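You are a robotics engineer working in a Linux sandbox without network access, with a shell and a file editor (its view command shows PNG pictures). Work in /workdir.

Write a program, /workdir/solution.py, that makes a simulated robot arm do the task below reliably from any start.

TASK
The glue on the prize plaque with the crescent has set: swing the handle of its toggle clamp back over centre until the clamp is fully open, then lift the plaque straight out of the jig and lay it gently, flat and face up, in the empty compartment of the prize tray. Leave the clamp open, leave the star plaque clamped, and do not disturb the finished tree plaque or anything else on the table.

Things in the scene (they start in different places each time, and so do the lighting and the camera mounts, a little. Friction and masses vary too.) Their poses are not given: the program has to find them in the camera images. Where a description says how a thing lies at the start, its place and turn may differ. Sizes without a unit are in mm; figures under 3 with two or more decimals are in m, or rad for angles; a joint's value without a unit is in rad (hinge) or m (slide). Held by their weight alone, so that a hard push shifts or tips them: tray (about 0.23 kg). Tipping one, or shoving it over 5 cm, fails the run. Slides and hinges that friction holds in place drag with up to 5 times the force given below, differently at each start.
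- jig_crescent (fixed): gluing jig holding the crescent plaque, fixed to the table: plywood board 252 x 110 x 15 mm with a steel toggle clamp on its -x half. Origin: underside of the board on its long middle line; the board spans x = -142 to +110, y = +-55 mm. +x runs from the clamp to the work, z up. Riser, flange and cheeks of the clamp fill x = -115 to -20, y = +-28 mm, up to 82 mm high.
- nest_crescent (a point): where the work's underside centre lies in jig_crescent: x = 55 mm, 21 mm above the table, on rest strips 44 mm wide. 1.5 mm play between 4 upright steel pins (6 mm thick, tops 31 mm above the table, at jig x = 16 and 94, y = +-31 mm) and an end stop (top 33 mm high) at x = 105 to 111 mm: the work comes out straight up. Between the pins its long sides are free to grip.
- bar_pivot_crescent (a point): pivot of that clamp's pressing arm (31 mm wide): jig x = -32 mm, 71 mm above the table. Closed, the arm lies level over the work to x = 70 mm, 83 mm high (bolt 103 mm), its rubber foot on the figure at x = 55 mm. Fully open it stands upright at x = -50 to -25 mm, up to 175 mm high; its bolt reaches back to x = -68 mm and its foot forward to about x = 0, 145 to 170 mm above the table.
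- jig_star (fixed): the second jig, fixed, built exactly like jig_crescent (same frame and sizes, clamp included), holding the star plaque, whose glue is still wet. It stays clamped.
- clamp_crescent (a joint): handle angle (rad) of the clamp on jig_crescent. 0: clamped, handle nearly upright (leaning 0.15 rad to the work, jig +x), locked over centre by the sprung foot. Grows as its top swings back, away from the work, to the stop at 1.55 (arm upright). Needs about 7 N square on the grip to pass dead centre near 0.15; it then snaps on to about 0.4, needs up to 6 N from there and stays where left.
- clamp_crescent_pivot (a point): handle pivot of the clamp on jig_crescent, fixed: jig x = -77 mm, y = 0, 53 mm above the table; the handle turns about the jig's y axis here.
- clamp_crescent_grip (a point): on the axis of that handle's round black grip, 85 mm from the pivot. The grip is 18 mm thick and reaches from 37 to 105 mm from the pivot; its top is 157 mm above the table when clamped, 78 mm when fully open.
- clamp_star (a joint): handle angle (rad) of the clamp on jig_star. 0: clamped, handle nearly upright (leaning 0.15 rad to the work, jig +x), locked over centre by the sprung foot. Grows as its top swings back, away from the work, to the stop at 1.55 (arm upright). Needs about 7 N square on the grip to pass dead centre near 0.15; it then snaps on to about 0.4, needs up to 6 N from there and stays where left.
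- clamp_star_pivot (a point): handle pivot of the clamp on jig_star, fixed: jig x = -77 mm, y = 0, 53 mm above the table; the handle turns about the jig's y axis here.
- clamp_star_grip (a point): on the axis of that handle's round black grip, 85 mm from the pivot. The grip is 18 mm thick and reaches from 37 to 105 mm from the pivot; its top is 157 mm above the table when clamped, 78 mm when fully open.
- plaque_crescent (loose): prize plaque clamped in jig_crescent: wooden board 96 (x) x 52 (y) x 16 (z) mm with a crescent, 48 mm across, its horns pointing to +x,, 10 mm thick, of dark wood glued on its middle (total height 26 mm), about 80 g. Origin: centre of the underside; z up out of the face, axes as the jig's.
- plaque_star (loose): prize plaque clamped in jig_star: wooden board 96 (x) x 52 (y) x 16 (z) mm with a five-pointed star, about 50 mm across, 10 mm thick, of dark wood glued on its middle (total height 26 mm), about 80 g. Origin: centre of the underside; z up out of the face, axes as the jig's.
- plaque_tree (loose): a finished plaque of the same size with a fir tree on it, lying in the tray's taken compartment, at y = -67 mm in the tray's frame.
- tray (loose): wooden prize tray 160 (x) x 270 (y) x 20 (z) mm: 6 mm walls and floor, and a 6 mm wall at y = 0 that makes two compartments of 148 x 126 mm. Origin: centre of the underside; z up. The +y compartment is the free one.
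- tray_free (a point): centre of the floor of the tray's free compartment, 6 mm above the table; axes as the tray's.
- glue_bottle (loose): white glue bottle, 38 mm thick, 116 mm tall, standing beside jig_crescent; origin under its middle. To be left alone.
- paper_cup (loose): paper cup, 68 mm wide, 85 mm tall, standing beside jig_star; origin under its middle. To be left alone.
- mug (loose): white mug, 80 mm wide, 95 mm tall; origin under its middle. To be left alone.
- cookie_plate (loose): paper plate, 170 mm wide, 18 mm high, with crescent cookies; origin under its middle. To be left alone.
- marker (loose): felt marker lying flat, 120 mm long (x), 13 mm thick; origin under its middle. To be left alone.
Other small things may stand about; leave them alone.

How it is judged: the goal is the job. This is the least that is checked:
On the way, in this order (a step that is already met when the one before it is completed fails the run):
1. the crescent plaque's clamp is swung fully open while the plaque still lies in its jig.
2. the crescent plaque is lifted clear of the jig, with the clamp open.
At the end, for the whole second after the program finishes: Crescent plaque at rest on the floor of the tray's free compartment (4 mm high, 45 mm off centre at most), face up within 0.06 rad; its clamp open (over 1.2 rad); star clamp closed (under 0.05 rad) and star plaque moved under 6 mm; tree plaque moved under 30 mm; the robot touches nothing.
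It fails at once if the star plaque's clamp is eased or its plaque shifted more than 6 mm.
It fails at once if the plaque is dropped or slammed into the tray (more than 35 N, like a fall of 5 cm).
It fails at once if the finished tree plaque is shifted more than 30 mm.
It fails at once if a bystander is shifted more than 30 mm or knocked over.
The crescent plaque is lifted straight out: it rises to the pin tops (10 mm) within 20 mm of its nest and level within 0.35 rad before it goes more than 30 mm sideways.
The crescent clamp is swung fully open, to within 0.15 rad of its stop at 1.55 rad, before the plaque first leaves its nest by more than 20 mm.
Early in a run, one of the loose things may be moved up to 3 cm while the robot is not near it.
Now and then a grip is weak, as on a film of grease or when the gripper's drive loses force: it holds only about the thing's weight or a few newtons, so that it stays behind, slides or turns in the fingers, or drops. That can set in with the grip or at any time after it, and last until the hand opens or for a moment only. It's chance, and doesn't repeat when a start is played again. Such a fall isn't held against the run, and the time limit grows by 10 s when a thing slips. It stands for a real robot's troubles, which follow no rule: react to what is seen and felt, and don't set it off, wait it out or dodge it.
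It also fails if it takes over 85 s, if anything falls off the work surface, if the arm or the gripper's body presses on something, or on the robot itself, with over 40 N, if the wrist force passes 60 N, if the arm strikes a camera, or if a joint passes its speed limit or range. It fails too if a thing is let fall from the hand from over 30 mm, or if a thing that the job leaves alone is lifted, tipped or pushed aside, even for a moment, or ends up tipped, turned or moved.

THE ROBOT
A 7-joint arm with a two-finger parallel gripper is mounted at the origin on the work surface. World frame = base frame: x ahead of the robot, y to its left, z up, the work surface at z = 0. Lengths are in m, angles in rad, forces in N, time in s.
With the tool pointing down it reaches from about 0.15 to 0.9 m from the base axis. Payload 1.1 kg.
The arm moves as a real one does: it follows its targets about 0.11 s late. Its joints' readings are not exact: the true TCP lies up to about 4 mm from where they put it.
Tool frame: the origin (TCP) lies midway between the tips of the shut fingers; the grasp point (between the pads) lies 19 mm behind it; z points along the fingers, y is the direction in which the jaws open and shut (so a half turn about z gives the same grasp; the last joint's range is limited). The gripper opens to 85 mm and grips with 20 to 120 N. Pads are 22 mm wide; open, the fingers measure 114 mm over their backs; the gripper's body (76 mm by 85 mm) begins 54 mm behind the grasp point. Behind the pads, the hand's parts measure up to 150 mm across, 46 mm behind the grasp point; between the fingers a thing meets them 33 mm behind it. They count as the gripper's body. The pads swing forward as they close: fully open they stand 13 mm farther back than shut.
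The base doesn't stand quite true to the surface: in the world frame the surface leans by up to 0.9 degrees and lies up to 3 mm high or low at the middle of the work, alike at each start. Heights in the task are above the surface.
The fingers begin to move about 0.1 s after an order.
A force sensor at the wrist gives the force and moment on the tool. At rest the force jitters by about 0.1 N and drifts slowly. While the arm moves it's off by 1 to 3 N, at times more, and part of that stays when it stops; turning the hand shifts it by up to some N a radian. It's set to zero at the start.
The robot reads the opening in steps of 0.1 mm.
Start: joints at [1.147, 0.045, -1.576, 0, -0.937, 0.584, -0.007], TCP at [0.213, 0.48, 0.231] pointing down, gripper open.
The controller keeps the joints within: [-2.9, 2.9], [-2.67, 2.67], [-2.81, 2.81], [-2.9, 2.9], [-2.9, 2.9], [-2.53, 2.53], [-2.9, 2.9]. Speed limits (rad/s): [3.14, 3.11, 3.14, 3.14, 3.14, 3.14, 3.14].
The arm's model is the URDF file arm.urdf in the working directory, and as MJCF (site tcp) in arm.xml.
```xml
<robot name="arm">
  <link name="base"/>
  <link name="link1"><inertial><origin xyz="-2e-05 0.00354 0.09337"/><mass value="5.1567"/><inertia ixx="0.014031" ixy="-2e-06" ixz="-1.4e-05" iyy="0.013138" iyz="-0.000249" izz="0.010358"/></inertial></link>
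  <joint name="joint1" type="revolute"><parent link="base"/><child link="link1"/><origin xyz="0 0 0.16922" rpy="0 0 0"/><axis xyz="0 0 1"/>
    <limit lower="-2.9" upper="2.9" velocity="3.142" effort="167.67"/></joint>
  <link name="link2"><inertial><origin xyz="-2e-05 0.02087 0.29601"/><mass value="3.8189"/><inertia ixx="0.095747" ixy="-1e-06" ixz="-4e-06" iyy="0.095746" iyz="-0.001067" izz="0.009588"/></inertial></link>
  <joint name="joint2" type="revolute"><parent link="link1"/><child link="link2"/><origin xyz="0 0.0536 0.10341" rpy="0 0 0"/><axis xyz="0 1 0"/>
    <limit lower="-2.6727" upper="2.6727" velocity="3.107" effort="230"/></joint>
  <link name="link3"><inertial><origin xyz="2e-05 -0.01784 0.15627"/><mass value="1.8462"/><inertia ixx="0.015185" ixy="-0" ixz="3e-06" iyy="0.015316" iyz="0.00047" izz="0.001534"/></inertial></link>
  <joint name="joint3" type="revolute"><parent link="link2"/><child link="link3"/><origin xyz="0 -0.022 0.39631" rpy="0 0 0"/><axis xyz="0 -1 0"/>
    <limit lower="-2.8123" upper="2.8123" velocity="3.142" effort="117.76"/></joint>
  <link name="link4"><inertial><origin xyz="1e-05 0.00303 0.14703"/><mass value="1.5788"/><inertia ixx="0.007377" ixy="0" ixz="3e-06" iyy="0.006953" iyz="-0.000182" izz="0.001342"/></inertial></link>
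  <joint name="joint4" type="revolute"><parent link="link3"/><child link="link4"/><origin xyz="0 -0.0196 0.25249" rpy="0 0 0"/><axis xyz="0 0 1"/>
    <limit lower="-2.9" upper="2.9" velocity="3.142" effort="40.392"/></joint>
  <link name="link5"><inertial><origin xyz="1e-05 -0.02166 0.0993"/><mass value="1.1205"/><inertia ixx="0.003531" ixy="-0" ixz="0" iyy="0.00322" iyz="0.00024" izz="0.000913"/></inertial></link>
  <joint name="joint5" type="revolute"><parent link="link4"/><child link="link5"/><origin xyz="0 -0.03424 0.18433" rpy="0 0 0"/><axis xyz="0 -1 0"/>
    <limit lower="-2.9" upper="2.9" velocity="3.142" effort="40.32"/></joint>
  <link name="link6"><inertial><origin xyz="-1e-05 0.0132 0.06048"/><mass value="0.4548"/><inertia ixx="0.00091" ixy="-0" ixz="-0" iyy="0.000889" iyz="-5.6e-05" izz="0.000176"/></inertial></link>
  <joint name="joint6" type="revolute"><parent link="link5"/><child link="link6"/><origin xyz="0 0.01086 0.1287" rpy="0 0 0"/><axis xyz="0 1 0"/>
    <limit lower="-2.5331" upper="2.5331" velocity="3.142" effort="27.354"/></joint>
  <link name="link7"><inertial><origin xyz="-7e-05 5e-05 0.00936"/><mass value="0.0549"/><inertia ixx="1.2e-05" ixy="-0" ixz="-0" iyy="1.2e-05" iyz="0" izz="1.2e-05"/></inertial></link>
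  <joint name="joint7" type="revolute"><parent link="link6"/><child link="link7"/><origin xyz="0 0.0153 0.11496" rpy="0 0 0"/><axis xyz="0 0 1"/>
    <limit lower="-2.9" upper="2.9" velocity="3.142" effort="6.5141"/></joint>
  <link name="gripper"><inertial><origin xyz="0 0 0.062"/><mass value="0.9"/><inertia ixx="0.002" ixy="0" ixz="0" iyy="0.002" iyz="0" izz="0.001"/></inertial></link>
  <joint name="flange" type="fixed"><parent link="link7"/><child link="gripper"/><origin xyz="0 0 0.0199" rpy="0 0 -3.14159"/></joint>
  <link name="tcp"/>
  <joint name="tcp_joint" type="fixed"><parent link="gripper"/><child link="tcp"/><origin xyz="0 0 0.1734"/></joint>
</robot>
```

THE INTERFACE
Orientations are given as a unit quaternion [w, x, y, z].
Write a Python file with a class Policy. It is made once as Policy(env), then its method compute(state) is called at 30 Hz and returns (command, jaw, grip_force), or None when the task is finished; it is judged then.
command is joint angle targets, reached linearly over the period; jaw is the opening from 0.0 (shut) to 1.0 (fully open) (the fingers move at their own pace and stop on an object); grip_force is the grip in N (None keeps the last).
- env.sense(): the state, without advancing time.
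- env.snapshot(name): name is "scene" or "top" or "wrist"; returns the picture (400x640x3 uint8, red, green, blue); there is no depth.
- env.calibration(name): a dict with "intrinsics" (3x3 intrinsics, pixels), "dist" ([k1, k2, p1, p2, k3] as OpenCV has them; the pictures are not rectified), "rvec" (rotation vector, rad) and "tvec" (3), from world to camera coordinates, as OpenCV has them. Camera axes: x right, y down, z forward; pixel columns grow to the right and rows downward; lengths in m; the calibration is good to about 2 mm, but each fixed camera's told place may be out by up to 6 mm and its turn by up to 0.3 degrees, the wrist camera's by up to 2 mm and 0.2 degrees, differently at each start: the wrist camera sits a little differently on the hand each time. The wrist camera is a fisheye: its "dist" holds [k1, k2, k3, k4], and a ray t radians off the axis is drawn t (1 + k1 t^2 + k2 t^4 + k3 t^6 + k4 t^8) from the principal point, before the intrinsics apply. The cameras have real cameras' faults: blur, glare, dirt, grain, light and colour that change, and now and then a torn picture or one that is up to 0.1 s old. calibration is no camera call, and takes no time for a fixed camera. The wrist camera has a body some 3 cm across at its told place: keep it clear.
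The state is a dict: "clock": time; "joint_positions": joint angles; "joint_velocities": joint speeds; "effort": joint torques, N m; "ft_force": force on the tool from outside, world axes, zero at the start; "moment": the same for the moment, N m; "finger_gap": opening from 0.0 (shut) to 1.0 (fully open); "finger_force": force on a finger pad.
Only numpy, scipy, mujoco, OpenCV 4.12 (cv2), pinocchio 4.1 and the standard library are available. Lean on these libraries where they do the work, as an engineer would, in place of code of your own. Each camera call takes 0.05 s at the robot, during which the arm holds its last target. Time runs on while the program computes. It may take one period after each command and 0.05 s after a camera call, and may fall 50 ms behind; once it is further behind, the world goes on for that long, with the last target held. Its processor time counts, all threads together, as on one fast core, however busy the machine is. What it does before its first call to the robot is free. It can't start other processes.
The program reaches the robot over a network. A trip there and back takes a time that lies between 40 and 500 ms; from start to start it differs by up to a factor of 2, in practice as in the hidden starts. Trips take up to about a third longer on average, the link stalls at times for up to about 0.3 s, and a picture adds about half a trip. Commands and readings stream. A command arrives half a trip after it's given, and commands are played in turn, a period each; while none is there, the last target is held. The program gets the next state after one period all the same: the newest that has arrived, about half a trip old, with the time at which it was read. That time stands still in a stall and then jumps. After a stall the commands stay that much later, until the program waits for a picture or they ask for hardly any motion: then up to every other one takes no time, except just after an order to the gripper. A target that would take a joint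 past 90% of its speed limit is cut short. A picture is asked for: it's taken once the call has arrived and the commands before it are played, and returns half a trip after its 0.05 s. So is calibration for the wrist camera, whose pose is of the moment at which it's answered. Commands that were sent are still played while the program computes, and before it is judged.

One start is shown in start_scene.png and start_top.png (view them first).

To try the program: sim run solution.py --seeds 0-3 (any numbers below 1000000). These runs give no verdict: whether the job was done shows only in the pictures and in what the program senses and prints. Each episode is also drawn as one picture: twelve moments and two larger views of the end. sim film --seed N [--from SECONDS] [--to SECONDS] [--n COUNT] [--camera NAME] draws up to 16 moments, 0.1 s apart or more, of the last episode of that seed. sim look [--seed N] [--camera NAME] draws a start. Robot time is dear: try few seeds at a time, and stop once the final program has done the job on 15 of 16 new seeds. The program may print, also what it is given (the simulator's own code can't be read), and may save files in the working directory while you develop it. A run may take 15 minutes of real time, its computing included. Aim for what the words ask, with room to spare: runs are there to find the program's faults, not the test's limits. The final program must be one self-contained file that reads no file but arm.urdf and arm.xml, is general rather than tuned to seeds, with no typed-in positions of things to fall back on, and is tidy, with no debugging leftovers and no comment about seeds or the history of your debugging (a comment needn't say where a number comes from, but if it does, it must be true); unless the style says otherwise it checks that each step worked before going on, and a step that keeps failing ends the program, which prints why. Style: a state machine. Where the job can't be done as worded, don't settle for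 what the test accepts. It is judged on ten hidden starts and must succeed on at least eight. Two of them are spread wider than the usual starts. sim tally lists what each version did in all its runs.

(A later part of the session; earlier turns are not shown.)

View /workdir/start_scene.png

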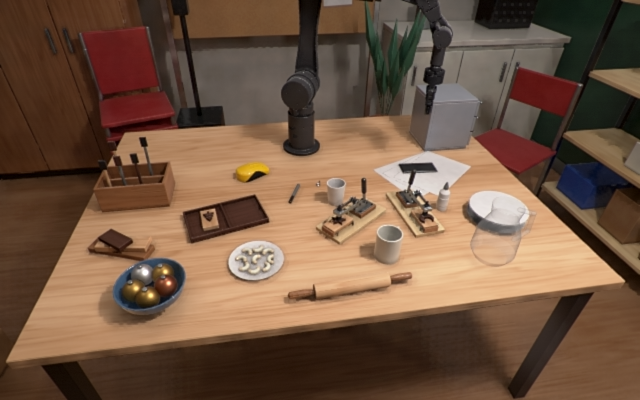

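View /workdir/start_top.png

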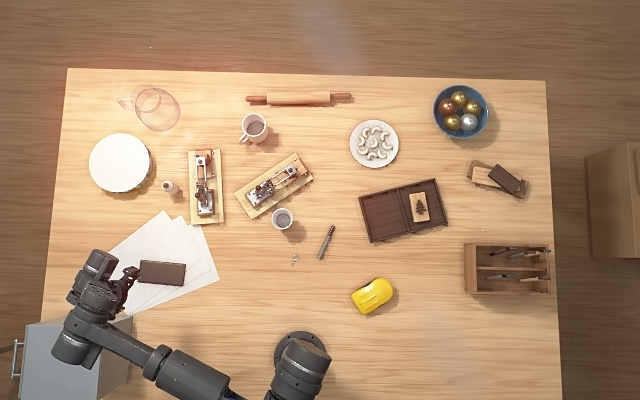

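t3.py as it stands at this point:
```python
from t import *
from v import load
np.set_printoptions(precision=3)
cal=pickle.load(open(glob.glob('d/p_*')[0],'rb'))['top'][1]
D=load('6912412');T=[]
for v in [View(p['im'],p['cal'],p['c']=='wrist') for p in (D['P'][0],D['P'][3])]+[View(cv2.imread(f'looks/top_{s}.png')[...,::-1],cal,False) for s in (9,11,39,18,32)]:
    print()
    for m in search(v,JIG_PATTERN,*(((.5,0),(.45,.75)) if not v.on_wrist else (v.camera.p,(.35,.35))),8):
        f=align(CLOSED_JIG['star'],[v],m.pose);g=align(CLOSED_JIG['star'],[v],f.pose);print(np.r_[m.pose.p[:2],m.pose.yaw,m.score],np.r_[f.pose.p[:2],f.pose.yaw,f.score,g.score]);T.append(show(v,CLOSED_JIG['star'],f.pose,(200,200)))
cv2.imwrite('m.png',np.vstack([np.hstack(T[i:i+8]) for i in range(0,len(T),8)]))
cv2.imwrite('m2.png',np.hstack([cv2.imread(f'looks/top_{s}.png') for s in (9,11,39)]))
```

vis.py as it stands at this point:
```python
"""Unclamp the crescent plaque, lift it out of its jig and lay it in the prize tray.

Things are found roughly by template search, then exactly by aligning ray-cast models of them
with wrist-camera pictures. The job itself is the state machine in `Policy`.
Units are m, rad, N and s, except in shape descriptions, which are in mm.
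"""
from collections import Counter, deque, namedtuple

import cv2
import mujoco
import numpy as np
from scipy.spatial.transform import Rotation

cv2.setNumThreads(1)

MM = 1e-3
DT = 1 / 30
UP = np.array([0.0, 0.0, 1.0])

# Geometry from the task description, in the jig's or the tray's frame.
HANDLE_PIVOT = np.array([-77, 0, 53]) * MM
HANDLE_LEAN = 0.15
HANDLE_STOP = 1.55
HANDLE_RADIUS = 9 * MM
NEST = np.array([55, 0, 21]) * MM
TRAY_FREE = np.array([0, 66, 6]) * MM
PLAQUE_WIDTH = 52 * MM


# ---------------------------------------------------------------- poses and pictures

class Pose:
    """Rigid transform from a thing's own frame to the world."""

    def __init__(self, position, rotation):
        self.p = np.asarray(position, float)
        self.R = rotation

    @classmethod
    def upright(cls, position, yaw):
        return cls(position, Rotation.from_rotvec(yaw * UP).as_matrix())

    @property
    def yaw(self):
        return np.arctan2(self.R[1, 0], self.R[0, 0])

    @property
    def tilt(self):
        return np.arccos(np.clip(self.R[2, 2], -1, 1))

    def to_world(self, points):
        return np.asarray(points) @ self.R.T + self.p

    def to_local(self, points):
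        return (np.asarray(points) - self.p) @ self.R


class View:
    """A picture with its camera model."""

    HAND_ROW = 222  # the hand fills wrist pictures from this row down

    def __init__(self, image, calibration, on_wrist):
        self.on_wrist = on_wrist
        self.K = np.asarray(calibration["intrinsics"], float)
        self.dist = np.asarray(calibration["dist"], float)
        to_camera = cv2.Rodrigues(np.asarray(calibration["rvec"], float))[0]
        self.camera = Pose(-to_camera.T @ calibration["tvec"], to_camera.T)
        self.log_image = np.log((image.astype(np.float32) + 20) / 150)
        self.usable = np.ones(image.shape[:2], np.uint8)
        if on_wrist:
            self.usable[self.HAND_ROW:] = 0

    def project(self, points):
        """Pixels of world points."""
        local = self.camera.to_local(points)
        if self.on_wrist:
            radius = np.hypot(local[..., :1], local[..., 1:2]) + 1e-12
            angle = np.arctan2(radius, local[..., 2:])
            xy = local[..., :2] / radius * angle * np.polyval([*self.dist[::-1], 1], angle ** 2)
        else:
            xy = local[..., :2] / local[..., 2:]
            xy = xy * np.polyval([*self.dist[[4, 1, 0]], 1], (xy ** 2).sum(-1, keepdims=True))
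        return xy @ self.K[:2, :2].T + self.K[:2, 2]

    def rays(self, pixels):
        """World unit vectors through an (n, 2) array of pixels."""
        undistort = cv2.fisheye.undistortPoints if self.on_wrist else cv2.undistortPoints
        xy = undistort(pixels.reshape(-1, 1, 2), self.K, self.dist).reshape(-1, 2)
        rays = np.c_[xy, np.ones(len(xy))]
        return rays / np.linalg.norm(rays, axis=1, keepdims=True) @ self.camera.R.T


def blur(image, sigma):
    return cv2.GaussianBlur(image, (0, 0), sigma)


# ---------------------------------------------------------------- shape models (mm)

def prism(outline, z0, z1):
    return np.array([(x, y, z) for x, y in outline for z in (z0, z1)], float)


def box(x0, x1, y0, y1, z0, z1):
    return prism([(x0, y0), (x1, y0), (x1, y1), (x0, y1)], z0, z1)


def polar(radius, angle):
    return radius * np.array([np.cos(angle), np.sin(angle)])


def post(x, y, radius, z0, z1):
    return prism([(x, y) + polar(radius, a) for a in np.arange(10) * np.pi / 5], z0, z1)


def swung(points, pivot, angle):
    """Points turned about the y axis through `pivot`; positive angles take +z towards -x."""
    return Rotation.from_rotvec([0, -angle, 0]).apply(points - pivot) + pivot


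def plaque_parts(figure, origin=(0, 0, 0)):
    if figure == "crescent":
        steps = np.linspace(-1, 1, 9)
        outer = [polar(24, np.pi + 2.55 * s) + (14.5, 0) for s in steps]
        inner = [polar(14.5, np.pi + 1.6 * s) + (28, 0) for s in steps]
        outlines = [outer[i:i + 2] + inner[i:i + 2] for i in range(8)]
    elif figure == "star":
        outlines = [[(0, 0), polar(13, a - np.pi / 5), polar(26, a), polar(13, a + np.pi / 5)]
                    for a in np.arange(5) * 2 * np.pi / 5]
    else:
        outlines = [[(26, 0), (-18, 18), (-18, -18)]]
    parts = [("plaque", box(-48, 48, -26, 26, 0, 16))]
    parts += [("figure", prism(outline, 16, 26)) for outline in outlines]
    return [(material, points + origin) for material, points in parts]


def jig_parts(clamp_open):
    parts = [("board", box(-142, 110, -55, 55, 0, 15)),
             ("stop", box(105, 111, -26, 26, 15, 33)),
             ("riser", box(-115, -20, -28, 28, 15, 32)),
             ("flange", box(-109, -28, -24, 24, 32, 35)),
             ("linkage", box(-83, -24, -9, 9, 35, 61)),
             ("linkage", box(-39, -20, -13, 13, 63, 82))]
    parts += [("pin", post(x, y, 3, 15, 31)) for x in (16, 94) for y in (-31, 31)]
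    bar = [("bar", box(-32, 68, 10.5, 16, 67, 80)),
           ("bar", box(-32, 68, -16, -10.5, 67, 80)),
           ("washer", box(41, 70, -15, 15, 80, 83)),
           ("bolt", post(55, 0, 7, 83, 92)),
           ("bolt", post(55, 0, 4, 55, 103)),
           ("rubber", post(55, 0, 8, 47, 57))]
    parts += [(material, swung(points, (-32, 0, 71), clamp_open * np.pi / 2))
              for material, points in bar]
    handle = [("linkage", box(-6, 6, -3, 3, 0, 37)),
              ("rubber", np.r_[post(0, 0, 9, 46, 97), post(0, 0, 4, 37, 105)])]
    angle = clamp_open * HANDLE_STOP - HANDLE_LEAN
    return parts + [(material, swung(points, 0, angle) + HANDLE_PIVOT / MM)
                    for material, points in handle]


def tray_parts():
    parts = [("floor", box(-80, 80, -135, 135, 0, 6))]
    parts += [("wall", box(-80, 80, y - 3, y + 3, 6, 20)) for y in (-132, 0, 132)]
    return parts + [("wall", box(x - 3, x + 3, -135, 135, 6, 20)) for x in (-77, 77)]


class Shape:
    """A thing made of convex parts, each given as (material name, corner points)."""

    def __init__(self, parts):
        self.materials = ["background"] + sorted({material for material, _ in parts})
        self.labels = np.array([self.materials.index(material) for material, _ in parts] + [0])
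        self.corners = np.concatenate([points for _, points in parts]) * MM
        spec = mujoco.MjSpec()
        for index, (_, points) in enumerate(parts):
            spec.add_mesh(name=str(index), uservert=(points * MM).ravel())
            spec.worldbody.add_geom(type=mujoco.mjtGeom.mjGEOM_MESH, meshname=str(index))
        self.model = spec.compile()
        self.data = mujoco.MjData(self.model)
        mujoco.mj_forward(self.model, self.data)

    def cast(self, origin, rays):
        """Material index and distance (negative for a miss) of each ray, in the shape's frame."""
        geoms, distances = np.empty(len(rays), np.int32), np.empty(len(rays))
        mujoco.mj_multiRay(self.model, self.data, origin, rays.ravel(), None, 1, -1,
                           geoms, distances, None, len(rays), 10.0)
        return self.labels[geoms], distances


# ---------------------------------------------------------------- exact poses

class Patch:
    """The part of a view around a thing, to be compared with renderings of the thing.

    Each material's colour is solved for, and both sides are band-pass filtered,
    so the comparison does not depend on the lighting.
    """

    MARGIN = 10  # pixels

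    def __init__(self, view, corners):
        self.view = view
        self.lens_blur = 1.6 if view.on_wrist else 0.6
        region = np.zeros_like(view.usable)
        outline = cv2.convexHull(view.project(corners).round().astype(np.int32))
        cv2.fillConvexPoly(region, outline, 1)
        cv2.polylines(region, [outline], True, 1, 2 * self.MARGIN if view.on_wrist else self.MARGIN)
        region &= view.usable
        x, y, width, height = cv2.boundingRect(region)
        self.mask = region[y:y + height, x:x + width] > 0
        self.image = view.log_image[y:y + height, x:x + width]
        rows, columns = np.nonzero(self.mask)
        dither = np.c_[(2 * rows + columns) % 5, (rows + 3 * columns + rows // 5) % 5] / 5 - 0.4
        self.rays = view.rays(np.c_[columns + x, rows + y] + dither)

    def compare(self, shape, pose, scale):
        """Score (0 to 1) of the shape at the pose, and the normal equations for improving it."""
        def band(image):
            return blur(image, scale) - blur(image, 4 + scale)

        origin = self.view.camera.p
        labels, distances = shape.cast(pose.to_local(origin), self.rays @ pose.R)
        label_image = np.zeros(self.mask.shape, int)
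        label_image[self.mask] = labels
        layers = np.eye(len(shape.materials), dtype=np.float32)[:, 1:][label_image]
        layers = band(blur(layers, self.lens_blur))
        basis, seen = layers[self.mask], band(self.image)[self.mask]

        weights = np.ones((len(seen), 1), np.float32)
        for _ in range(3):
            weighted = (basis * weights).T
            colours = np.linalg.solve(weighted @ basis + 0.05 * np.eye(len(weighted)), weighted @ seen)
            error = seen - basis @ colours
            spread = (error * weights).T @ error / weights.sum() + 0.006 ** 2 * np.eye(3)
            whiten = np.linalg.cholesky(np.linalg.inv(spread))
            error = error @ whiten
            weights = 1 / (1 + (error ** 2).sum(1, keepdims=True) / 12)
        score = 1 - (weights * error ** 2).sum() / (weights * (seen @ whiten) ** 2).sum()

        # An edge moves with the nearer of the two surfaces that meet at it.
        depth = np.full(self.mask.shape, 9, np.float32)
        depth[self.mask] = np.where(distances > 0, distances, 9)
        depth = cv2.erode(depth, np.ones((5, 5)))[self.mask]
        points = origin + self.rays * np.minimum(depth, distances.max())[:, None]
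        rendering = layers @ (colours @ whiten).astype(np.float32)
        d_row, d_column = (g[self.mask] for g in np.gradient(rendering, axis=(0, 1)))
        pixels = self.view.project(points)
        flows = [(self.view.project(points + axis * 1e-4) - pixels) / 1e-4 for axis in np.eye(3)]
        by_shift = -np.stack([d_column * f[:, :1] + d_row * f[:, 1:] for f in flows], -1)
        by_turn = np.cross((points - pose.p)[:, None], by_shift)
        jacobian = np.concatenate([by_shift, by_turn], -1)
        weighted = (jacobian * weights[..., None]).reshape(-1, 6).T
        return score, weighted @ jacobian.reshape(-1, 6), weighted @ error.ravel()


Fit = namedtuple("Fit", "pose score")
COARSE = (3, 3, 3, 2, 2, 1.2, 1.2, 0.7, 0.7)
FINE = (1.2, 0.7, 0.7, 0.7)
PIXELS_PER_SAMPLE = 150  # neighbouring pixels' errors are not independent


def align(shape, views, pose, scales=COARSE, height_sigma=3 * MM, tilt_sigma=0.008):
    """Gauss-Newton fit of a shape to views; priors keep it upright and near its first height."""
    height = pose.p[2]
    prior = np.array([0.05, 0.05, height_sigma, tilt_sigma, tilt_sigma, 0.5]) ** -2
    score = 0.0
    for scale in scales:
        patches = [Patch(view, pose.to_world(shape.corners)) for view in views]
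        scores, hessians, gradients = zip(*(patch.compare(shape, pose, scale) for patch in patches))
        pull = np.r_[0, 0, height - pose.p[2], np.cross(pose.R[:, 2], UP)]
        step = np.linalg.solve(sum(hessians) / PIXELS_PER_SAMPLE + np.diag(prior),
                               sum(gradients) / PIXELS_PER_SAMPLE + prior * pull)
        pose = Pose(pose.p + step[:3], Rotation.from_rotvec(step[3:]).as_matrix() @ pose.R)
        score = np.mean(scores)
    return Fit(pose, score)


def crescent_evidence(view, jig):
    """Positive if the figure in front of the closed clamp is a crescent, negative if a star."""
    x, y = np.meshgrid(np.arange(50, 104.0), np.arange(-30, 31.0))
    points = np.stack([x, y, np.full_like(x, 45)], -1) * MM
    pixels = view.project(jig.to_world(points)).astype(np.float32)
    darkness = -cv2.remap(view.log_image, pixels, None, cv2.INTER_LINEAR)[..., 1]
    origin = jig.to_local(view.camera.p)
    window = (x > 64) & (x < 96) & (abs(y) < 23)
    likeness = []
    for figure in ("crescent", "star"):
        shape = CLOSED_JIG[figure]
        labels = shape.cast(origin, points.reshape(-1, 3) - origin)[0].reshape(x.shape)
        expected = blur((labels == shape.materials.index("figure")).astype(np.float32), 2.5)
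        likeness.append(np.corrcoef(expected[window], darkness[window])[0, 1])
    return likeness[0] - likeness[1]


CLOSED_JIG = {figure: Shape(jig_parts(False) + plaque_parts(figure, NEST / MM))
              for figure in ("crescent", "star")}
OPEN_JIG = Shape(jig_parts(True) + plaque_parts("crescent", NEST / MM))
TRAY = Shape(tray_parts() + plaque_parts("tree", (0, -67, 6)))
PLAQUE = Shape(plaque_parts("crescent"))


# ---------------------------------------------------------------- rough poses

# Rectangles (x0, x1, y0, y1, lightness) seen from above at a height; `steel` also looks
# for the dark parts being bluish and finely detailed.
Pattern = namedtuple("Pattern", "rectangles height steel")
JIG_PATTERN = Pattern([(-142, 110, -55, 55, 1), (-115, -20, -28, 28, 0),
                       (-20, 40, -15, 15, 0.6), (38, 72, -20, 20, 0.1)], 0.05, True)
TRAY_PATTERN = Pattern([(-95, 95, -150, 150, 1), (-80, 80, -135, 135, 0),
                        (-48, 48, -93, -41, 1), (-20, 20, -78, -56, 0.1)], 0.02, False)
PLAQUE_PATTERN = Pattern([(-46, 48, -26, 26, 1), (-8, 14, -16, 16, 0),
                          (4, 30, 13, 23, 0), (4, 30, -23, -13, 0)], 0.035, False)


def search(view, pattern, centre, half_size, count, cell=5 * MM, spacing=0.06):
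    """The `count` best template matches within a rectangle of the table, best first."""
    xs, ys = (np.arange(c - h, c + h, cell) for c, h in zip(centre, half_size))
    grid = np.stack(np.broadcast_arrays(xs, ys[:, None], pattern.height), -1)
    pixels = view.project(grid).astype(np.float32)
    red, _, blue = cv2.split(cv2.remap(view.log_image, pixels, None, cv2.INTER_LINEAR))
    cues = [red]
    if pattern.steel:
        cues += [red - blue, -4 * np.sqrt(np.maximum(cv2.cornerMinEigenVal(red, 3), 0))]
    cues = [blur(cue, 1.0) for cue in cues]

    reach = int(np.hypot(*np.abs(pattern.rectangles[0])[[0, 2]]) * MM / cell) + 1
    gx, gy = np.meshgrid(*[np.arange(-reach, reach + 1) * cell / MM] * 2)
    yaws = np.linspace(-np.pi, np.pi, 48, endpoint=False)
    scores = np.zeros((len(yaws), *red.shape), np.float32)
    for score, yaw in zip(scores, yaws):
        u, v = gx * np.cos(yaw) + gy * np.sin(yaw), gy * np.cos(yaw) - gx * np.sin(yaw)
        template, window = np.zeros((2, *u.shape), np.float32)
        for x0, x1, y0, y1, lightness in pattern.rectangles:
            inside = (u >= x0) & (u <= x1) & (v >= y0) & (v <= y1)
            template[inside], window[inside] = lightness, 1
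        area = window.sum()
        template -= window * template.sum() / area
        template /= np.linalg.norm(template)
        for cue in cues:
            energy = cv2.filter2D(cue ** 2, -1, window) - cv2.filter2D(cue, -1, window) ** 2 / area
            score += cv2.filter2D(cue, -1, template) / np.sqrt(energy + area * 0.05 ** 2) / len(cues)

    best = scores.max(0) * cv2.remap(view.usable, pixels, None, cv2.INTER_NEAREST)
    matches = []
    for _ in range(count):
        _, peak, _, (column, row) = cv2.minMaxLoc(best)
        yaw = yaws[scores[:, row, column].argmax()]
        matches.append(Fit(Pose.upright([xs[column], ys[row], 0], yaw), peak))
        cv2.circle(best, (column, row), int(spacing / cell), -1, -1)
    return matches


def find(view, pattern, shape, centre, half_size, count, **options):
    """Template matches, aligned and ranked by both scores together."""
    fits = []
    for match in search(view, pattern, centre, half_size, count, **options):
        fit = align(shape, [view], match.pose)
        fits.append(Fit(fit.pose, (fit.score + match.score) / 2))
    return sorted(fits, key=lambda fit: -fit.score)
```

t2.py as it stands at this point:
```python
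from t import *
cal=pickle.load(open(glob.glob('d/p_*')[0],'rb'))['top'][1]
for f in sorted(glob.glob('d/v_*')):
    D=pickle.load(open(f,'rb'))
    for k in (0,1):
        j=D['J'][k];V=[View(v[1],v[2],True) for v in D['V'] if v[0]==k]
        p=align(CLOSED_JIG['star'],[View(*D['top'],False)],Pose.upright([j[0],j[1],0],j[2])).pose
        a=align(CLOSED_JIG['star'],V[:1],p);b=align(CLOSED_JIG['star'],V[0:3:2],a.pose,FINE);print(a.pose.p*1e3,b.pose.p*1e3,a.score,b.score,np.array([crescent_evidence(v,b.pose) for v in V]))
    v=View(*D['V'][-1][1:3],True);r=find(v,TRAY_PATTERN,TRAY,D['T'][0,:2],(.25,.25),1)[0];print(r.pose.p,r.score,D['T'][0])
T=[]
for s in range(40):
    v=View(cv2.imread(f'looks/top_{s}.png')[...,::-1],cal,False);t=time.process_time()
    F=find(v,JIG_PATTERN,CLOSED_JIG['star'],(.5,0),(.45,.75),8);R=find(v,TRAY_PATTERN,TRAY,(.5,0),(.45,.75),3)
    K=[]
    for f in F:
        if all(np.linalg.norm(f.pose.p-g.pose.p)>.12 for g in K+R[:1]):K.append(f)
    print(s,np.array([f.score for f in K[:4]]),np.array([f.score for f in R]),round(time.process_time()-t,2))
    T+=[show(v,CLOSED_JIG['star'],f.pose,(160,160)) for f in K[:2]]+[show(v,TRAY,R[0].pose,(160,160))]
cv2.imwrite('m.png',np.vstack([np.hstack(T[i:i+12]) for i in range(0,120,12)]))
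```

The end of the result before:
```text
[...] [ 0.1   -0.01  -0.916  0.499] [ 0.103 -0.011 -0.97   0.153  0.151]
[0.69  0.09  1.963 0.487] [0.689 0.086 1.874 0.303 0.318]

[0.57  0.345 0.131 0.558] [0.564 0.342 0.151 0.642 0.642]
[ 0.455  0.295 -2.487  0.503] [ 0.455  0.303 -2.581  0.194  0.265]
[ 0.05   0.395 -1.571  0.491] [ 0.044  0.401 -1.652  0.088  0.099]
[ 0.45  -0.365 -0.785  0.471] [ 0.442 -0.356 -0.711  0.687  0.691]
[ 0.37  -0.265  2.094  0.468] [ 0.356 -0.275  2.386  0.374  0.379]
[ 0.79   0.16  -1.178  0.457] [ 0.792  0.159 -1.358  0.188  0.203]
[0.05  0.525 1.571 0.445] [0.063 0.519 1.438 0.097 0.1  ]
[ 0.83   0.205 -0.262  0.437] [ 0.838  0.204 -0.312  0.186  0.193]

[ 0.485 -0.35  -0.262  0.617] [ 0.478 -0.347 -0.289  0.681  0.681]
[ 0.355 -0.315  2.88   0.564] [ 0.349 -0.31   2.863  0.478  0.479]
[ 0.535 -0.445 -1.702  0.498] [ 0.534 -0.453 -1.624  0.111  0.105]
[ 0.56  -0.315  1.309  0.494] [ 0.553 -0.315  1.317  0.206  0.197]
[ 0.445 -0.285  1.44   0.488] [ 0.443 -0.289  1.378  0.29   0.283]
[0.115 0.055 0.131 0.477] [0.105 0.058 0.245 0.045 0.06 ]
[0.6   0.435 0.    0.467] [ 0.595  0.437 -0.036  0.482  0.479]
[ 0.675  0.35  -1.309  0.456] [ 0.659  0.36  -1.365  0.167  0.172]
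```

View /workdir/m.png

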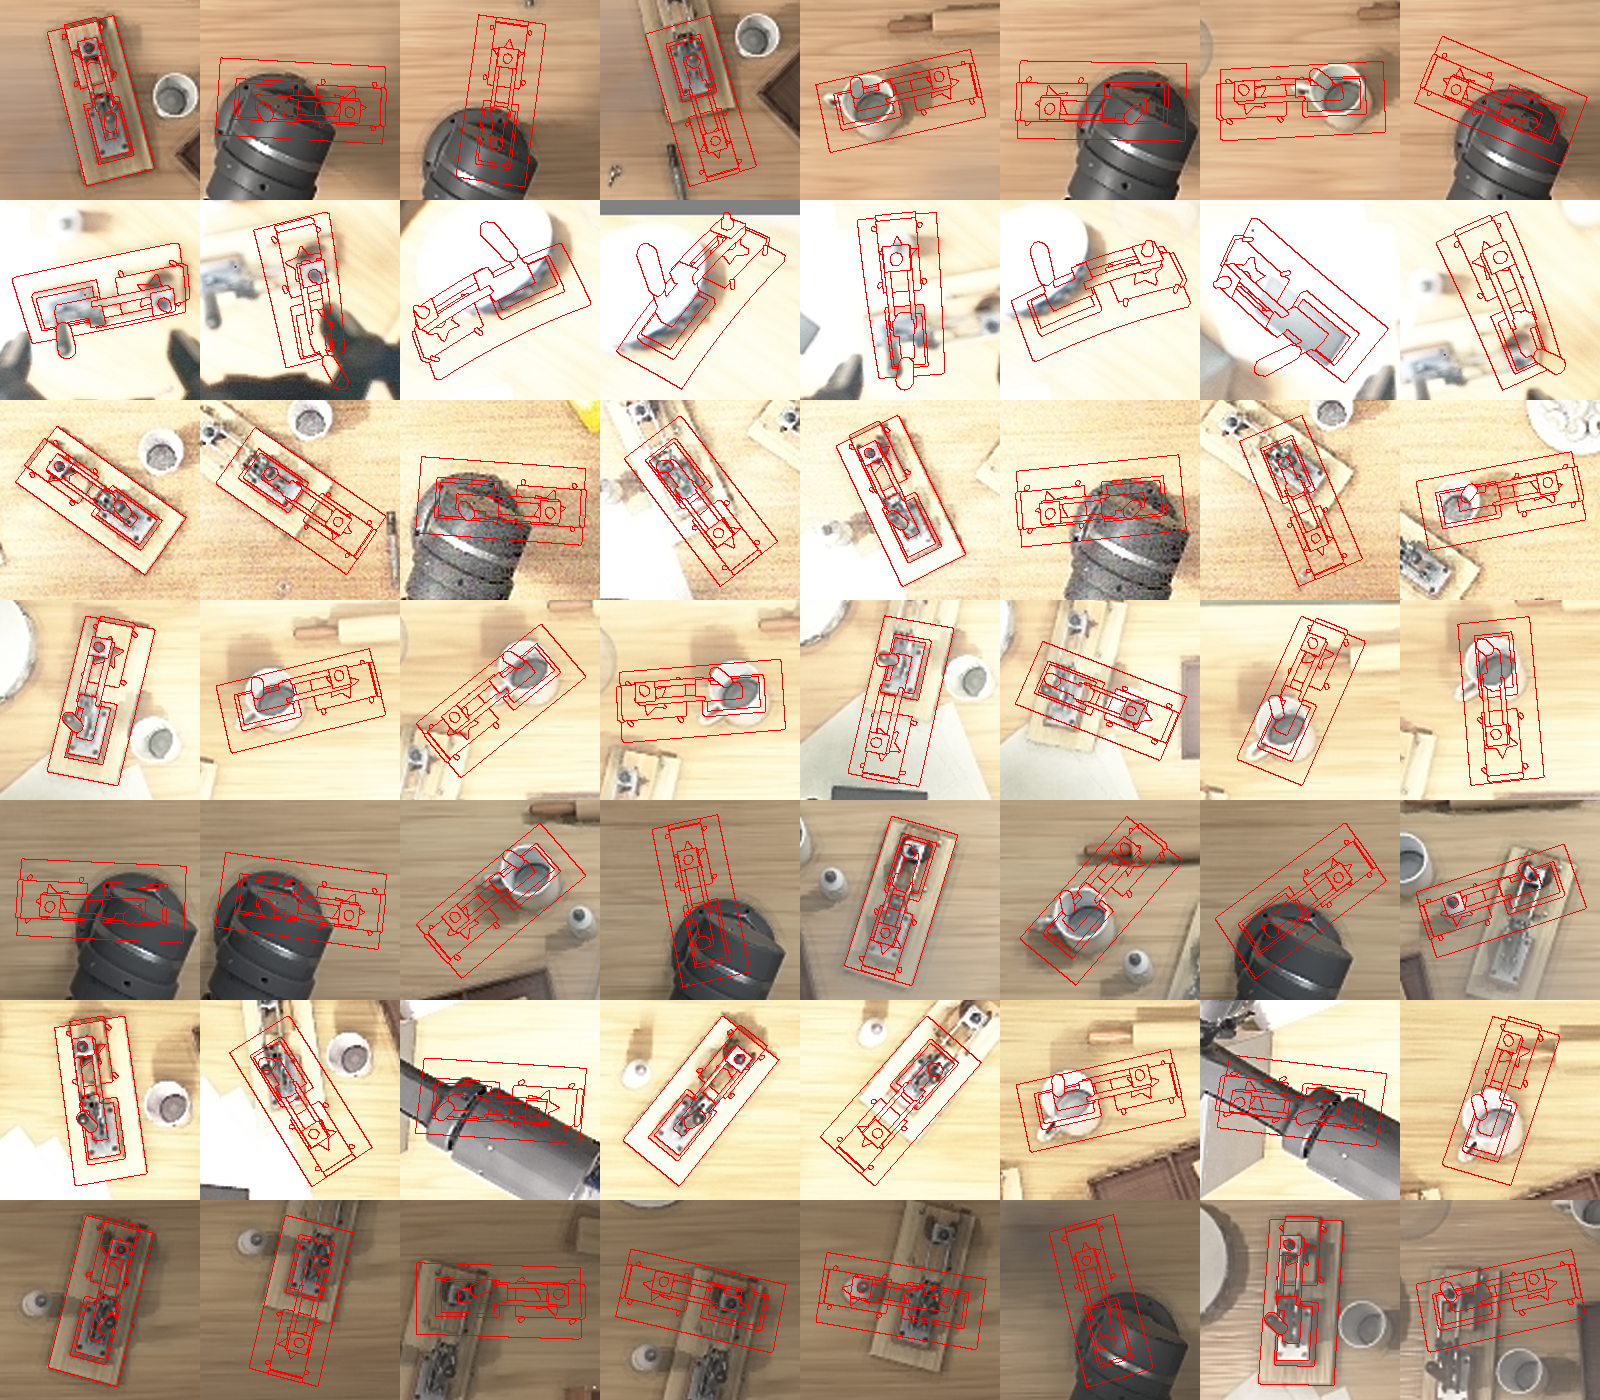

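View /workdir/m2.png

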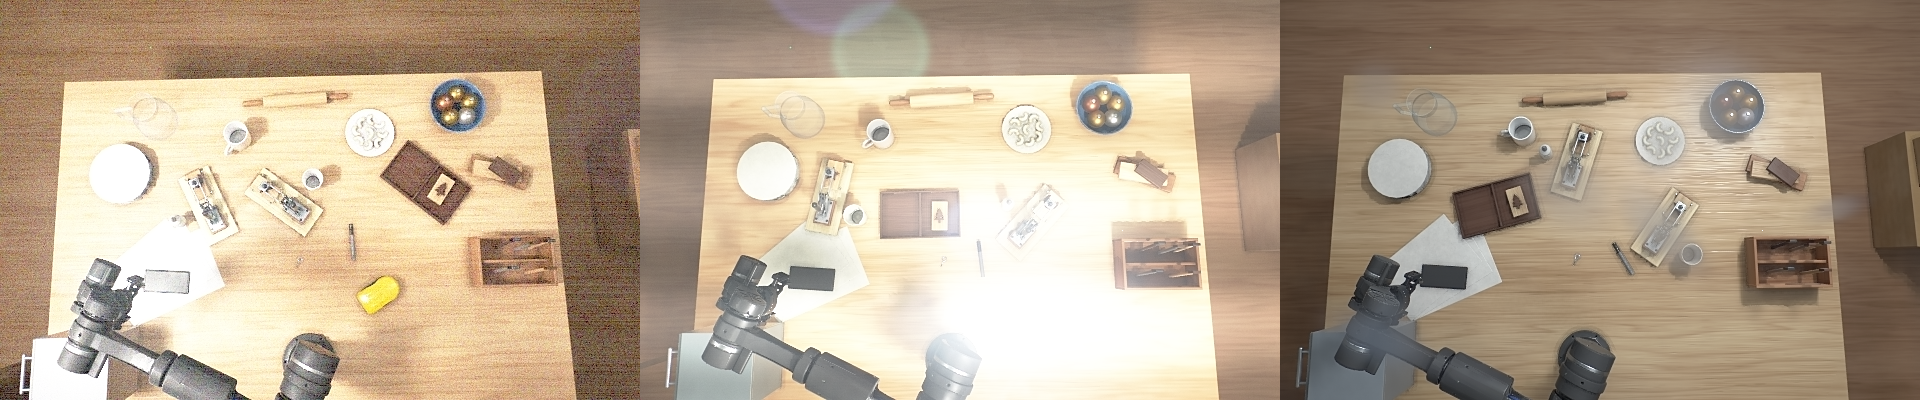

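```bash
cd /workdir; python - <<'E'
s=open('vis.py').read()
def rep(a,b):
    global s
    assert a in s,a; s=s.replace(a,b)
rep('''    """A picture with its camera model."""

    HAND_ROW = 222  # the hand fills wrist pictures from this row down
''','''    """A picture with its camera model."""
''')
rep('''        if on_wrist:
            self.usable[self.HAND_ROW:] = 0
''','''
    def hide_hand(self, tool, gap):
        """Mark the pixels of a wrist picture that the gripper covers as unusable."""
        palm_row = self.project(tool.to_world([22 * MM, 0, -52 * MM]))[1]
        self.usable[int(palm_row):] = 0
        inner = gap / MM / 2 - 2
        tip = 2 - 13 * (gap / MAX_OPENING) ** 2
        finger = np.r_[box(-13, 13, inner, inner + 14, -55, tip), box(-20, 20, inner, 78, -65, tip - 32)]
        for side in (-1, 1):
            outline = self.outline(tool.to_world(finger * [MM, side * MM, MM]))
            cv2.fillConvexPoly(self.usable, outline, 0)

    def outline(self, points):
        return cv2.convexHull(self.project(points).round().astype(np.int32))
''')
rep("PLAQUE_WIDTH = 52 * MM\n","PLAQUE_WIDTH = 52 * MM\nMAX_OPENING = 85 * MM\n")
rep("cv2.convexHull(view.project(corners).round().astype(np.int32))","view.outline(corners)")
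rep('''        def band(image):
            return blur(image, scale) - blur(image, 4 + scale)
''','''        def band(image):
            sharp, smooth = (blur(image * self.usable[..., None], sigma)
                             / (blur(self.usable, sigma)[..., None] + 1e-6)
                             for sigma in (scale, 4 + scale))
            return sharp - smooth
''')
rep('''        self.image = view.log''','''        self.usable = view.usable[y:y + height, x:x + width].astype(np.float32)
        self.image = view.log''')
rep('''        patches = [Patch(view, pose.to_world(shape.corners)) for view in views]
''','''        corners = pose.to_world(shape.corners)
        patches = [Patch(view, corners) for view in views if view.sees(corners)]
        if not patches:
            return Fit(pose, 0.0)
''')
rep('''    def outline(self, points):''','''    def sees(self, points):
        """Whether the points all lie ahead and a fair share of them on usable pixels."""
        pixels = self.project(points).astype(np.float32)[None]
        return (self.camera.to_local(points)[:, 2].min() > 0.02 and
                cv2.remap(self.usable, pixels, None, cv2.INTER_NEAREST).mean() > 0.2)

    def outline(self, points):''')
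i=s.index("# Rectangles (x0")
s=s[:i]+'''# A pattern is what a thing looks like from above. Each of its parts is a list of rectangles
# (x0, x1, y0, y1, lightness), the first being the window within which that part is matched.
# `steel` also looks for the dark rectangles being bluish and finely detailed.
Pattern = namedtuple("Pattern", "parts height steel")
JIG_PATTERN = Pattern(
    [[(-142, -5, -55, 55, 1), (-115, -20, -28, 28, 0), (-20, -5, -15, 15, 0.6)],
     [(-5, 110, -55, 55, 1), (-5, 40, -17, 17, 0.5), (38, 74, -20, 20, 0)]], 0.055, True)
TRAY_PATTERN = Pattern(
    [[(-95, 95, -150, 150, 1), (-80, 80, -135, 135, 0),
      (-48, 48, -93, -41, 1), (-20, 20, -78, -56, 0.1)]], 0.02, False)
PLAQUE_PATTERN = Pattern(
    [[(-46, 48, -26, 26, 1), (-8, 14, -16, 16, 0), (4, 30, 13, 23, 0), (4, 30, -23, -13, 0)]],
    0.03, False)


def templates(part, yaw, cell):
    """Zero-mean, unit-length template of a pattern's part at a yaw, and its window."""
    reach = int(np.hypot(*np.abs(part[0][:4]).reshape(2, 2).max(1)) * MM / cell) + 1
    x, y = np.meshgrid(*[np.arange(-reach, reach + 1) * cell / MM] * 2)
    u, v = x * np.cos(yaw) + y * np.sin(yaw), y * np.cos(yaw) - x * np.sin(yaw)
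    template, window = np.zeros((2, *u.shape), np.float32)
    for x0, x1, y0, y1, lightness in part:
        inside = (u >= x0) & (u <= x1) & (v >= y0) & (v <= y1)
        template[inside], window[inside] = lightness, 1
    template -= window * template.sum() / window.sum()
    return template / np.linalg.norm(template), window


def search(view, pattern, centre, half_size, count, cell=5 * MM):
    """The `count` best matches within reach in a rectangle of the table, best first."""
    xs, ys = (np.arange(c - h, c + h, cell) for c, h in zip(centre, half_size))
    grid = np.stack(np.broadcast_arrays(xs, ys[:, None], pattern.height), -1)
    pixels = view.project(grid).astype(np.float32)
    usable = cv2.remap(view.usable, pixels, None, cv2.INTER_NEAREST) > 0
    from_above = cv2.remap(view.log_image, pixels, None, cv2.INTER_LINEAR)
    from_above[~usable] = np.median(from_above[usable], axis=0)
    red, _, blue = cv2.split(from_above)
    cues = [red]
    if pattern.steel:
        cues += [2 * (red - blue), -8 * np.sqrt(np.maximum(cv2.cornerMinEigenVal(red, 3), 0))]
    cues = [blur(cue, 1.0) for cue in cues]

    def correlation(cue, template, window):
        area = window.sum()
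        energy = cv2.filter2D(cue ** 2, -1, window) - cv2.filter2D(cue, -1, window) ** 2 / area
        return cv2.filter2D(cue, -1, template) / np.sqrt(energy + area * 0.05 ** 2)

    def score(yaw):
        kernels = [templates(part, yaw, cell) for part in pattern.parts]
        return np.mean([correlation(cue, *kernel) for kernel in kernels for cue in cues], axis=0)

    yaws = np.linspace(-np.pi, np.pi, 40, endpoint=False)
    scores = np.array([score(yaw) for yaw in yaws])
    radius = np.hypot(grid[..., 0], grid[..., 1])
    best = scores.max(0) * (usable & (radius > 0.25) & (radius < 0.85))
    matches = []
    for _ in range(count):
        _, peak, _, (column, row) = cv2.minMaxLoc(best)
        yaw = yaws[scores[:, row, column].argmax()]
        matches.append(Fit(Pose.upright([xs[column], ys[row], 0], yaw), peak))
        cv2.circle(best, (column, row), int(0.05 / cell), -1, -1)
    return matches


'''+s[s.index("def find("):]
open('vis.py','w').write(s)
s=open('t2.py').read()
s=s[:s.index("for f in sorted")]+s[s.index("T=[]"):]
s=s.replace("np.linalg.norm(f.pose.p-g.pose.p)>.12","np.linalg.norm(f.pose.to_world(HANDLE_PIVOT)-g.pose.to_world(HANDLE_PIVOT))>.11").replace("K+R[:1]","K").replace(",8);",",6);").replace(".75),3)",".75),2)")
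open('t2.py','w').write(s)
E
OPENBLAS_NUM_THREADS=1 python t3.py | head -18;OPENBLAS_NUM_THREADS=1 python t2.py
```

View /workdir/m.png

```text

[ 0.555 -0.08   0.157  0.625] [ 0.551 -0.078  0.243  0.696  0.695]
[ 0.425  0.235 -0.785  0.541] [ 0.424  0.247 -0.771  0.512  0.512]
[ 0.3   -0.075  0.157  0.463] [ 0.299 -0.074  0.205  0.33   0.345]
[ 0.58  -0.125  1.1    0.458] [ 0.575 -0.119  1.091  0.204  0.216]
[ 0.525 -0.14   1.728  0.455] [ 0.528 -0.147  1.711  0.229  0.228]
[ 0.505 -0.09  -2.985  0.445] [ 0.518 -0.086 -2.9    0.382  0.388]
[ 0.475  0.26  -1.728  0.413] [ 0.471  0.265 -1.689  0.14   0.135]
[0.43  0.33  0.471 0.411] [0.426 0.329 0.503 0.235 0.235]

[ 0.425  0.23  -0.785  0.477] [ 0.417  0.243 -0.767  0.516  0.519]
[0.44  0.155 1.1   0.445] [0.43  0.156 1.055 0.281 0.28 ]
[0.4   0.02  1.571 0.389] [0.401 0.028 1.526 0.165 0.171]
[0.3   0.295 2.827 0.346] [0.293 0.296 2.949 0.13  0.13 ]
[0.425 0.315 0.628 0.343] [0.416 0.313 0.651 0.126 0.126]
[ 0.415  0.11  -1.885  0.341] [ 0.41   0.102 -1.862  0.242  0.244]
[0.47  0.29  1.571 0.322] [0.468 0.298 1.54  0.19  0.202]
[ 0.285  0.455 -1.728  0.319] [ 0.299  0.456 -1.648  0.252  0.245]
0 [0.664 0.525 0.434 0.408] [0.705 0.391] 2.95
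1 [0.695 0.664 0.384 0.316] [0.839 0.382] 2.64
2 [0.694 0.673 0.424 0.401] [0.579 0.327] 2.84
3 [0.585 0.567 0.415 0.328] [0.689 0.346] 2.94
4 [0.727 0.684 0.46  0.432] [0.712 0.335] 2.84
5 [0.72  0.525 0.399 0.381] [0.653 0.402] 2.81
6 [0.68  0.621 0.38  0.374] [0.726 0.294] 2.86
7 [0.742 0.605 0.5   0.411] [0.673 0.387] 2.85
8 [0.651 0.65  0.419 0.378] [0.722 0.344] 2.88
9 [0.615 0.478 0.347 0.264] [0.56 0.33] 2.98
10 [0.728 0.617 0.447 0.388] [0.781 0.327] 2.84
11 [0.609 0.413 0.295 0.288] [0.669 0.345] 2.88
12 [0.697 0.619 0.412 0.378] [0.672 0.38 ] 2.85
13 [0.645 0.607 0.374 0.346] [0.564 0.363] 2.88
14 [0.667 0.645 0.401 0.38 ] [0.705 0.292] 2.84
15 [0.685 0.635 0.338 0.338] [0.696 0.371] 2.77
16 [0.655 0.615 0.385 0.372] [0.719 0.3  ] 2.79
17 [0.724 0.572 0.468 0.436] [0.79  0.348] 2.81
18 [0.604 0.584 0.397 0.282] [0.725 0.335] 2.93
19 [0.704 0.667 0.497 0.41 ] [0.713 0.318] 2.93
20 [0.708 0.676 0.467 0.38 ] [0.769 0.332] 2.94
21 [0.708 0.621 0.476 0.42 ] [0.689 0.297] 2.93
22 [0.726 0.632 0.438 0.36 ] [0.601 0.393] 3.05
23 [0.673 0.665 0.427 0.36 ] [0.761 0.342] 2.97
24 [0.684 0.652 0.391 0.365] [0.707 0.338] 2.91
25 [0.663 0.582 0.436 0.411] [0.73  0.349] 2.9
26 [0.722 0.661 0.466 0.331] [0.731 0.358] 2.86
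27 [0.704 0.646 0.474 0.47 ] [0.554 0.322] 2.84
28 [0.714 0.639 0.518 0.391] [0.625 0.327] 2.84
29 [0.674 0.666 0.419 0.367] [0.723 0.342] 2.86
30 [0.649 0.621 0.403 0.389] [0.578 0.319] 3.01
31 [0.646 0.643 0.414 0.359] [0.705 0.297] 2.91
32 [0.661 0.518 0.438 0.398] [0.655 0.34 ] 2.73
33 [0.722 0.656 0.464 0.397] [0.584 0.31 ] 2.7
34 [0.583 0.565 0.355 0.345] [0.763 0.297] 2.81
35 [0.727 0.724 0.444 0.398] [0.666 0.307] 2.91
36 [0.702 0.648 0.486 0.373] [0.573 0.328] 2.95
37 [0.675 0.646 0.396 0.368] [0.654 0.427] 2.95
38 [0.644 0.632 0.36  0.353] [0.679 0.342] 2.97
39 [0.697 0.583 0.439 0.399] [0.713 0.293] 2.91
```

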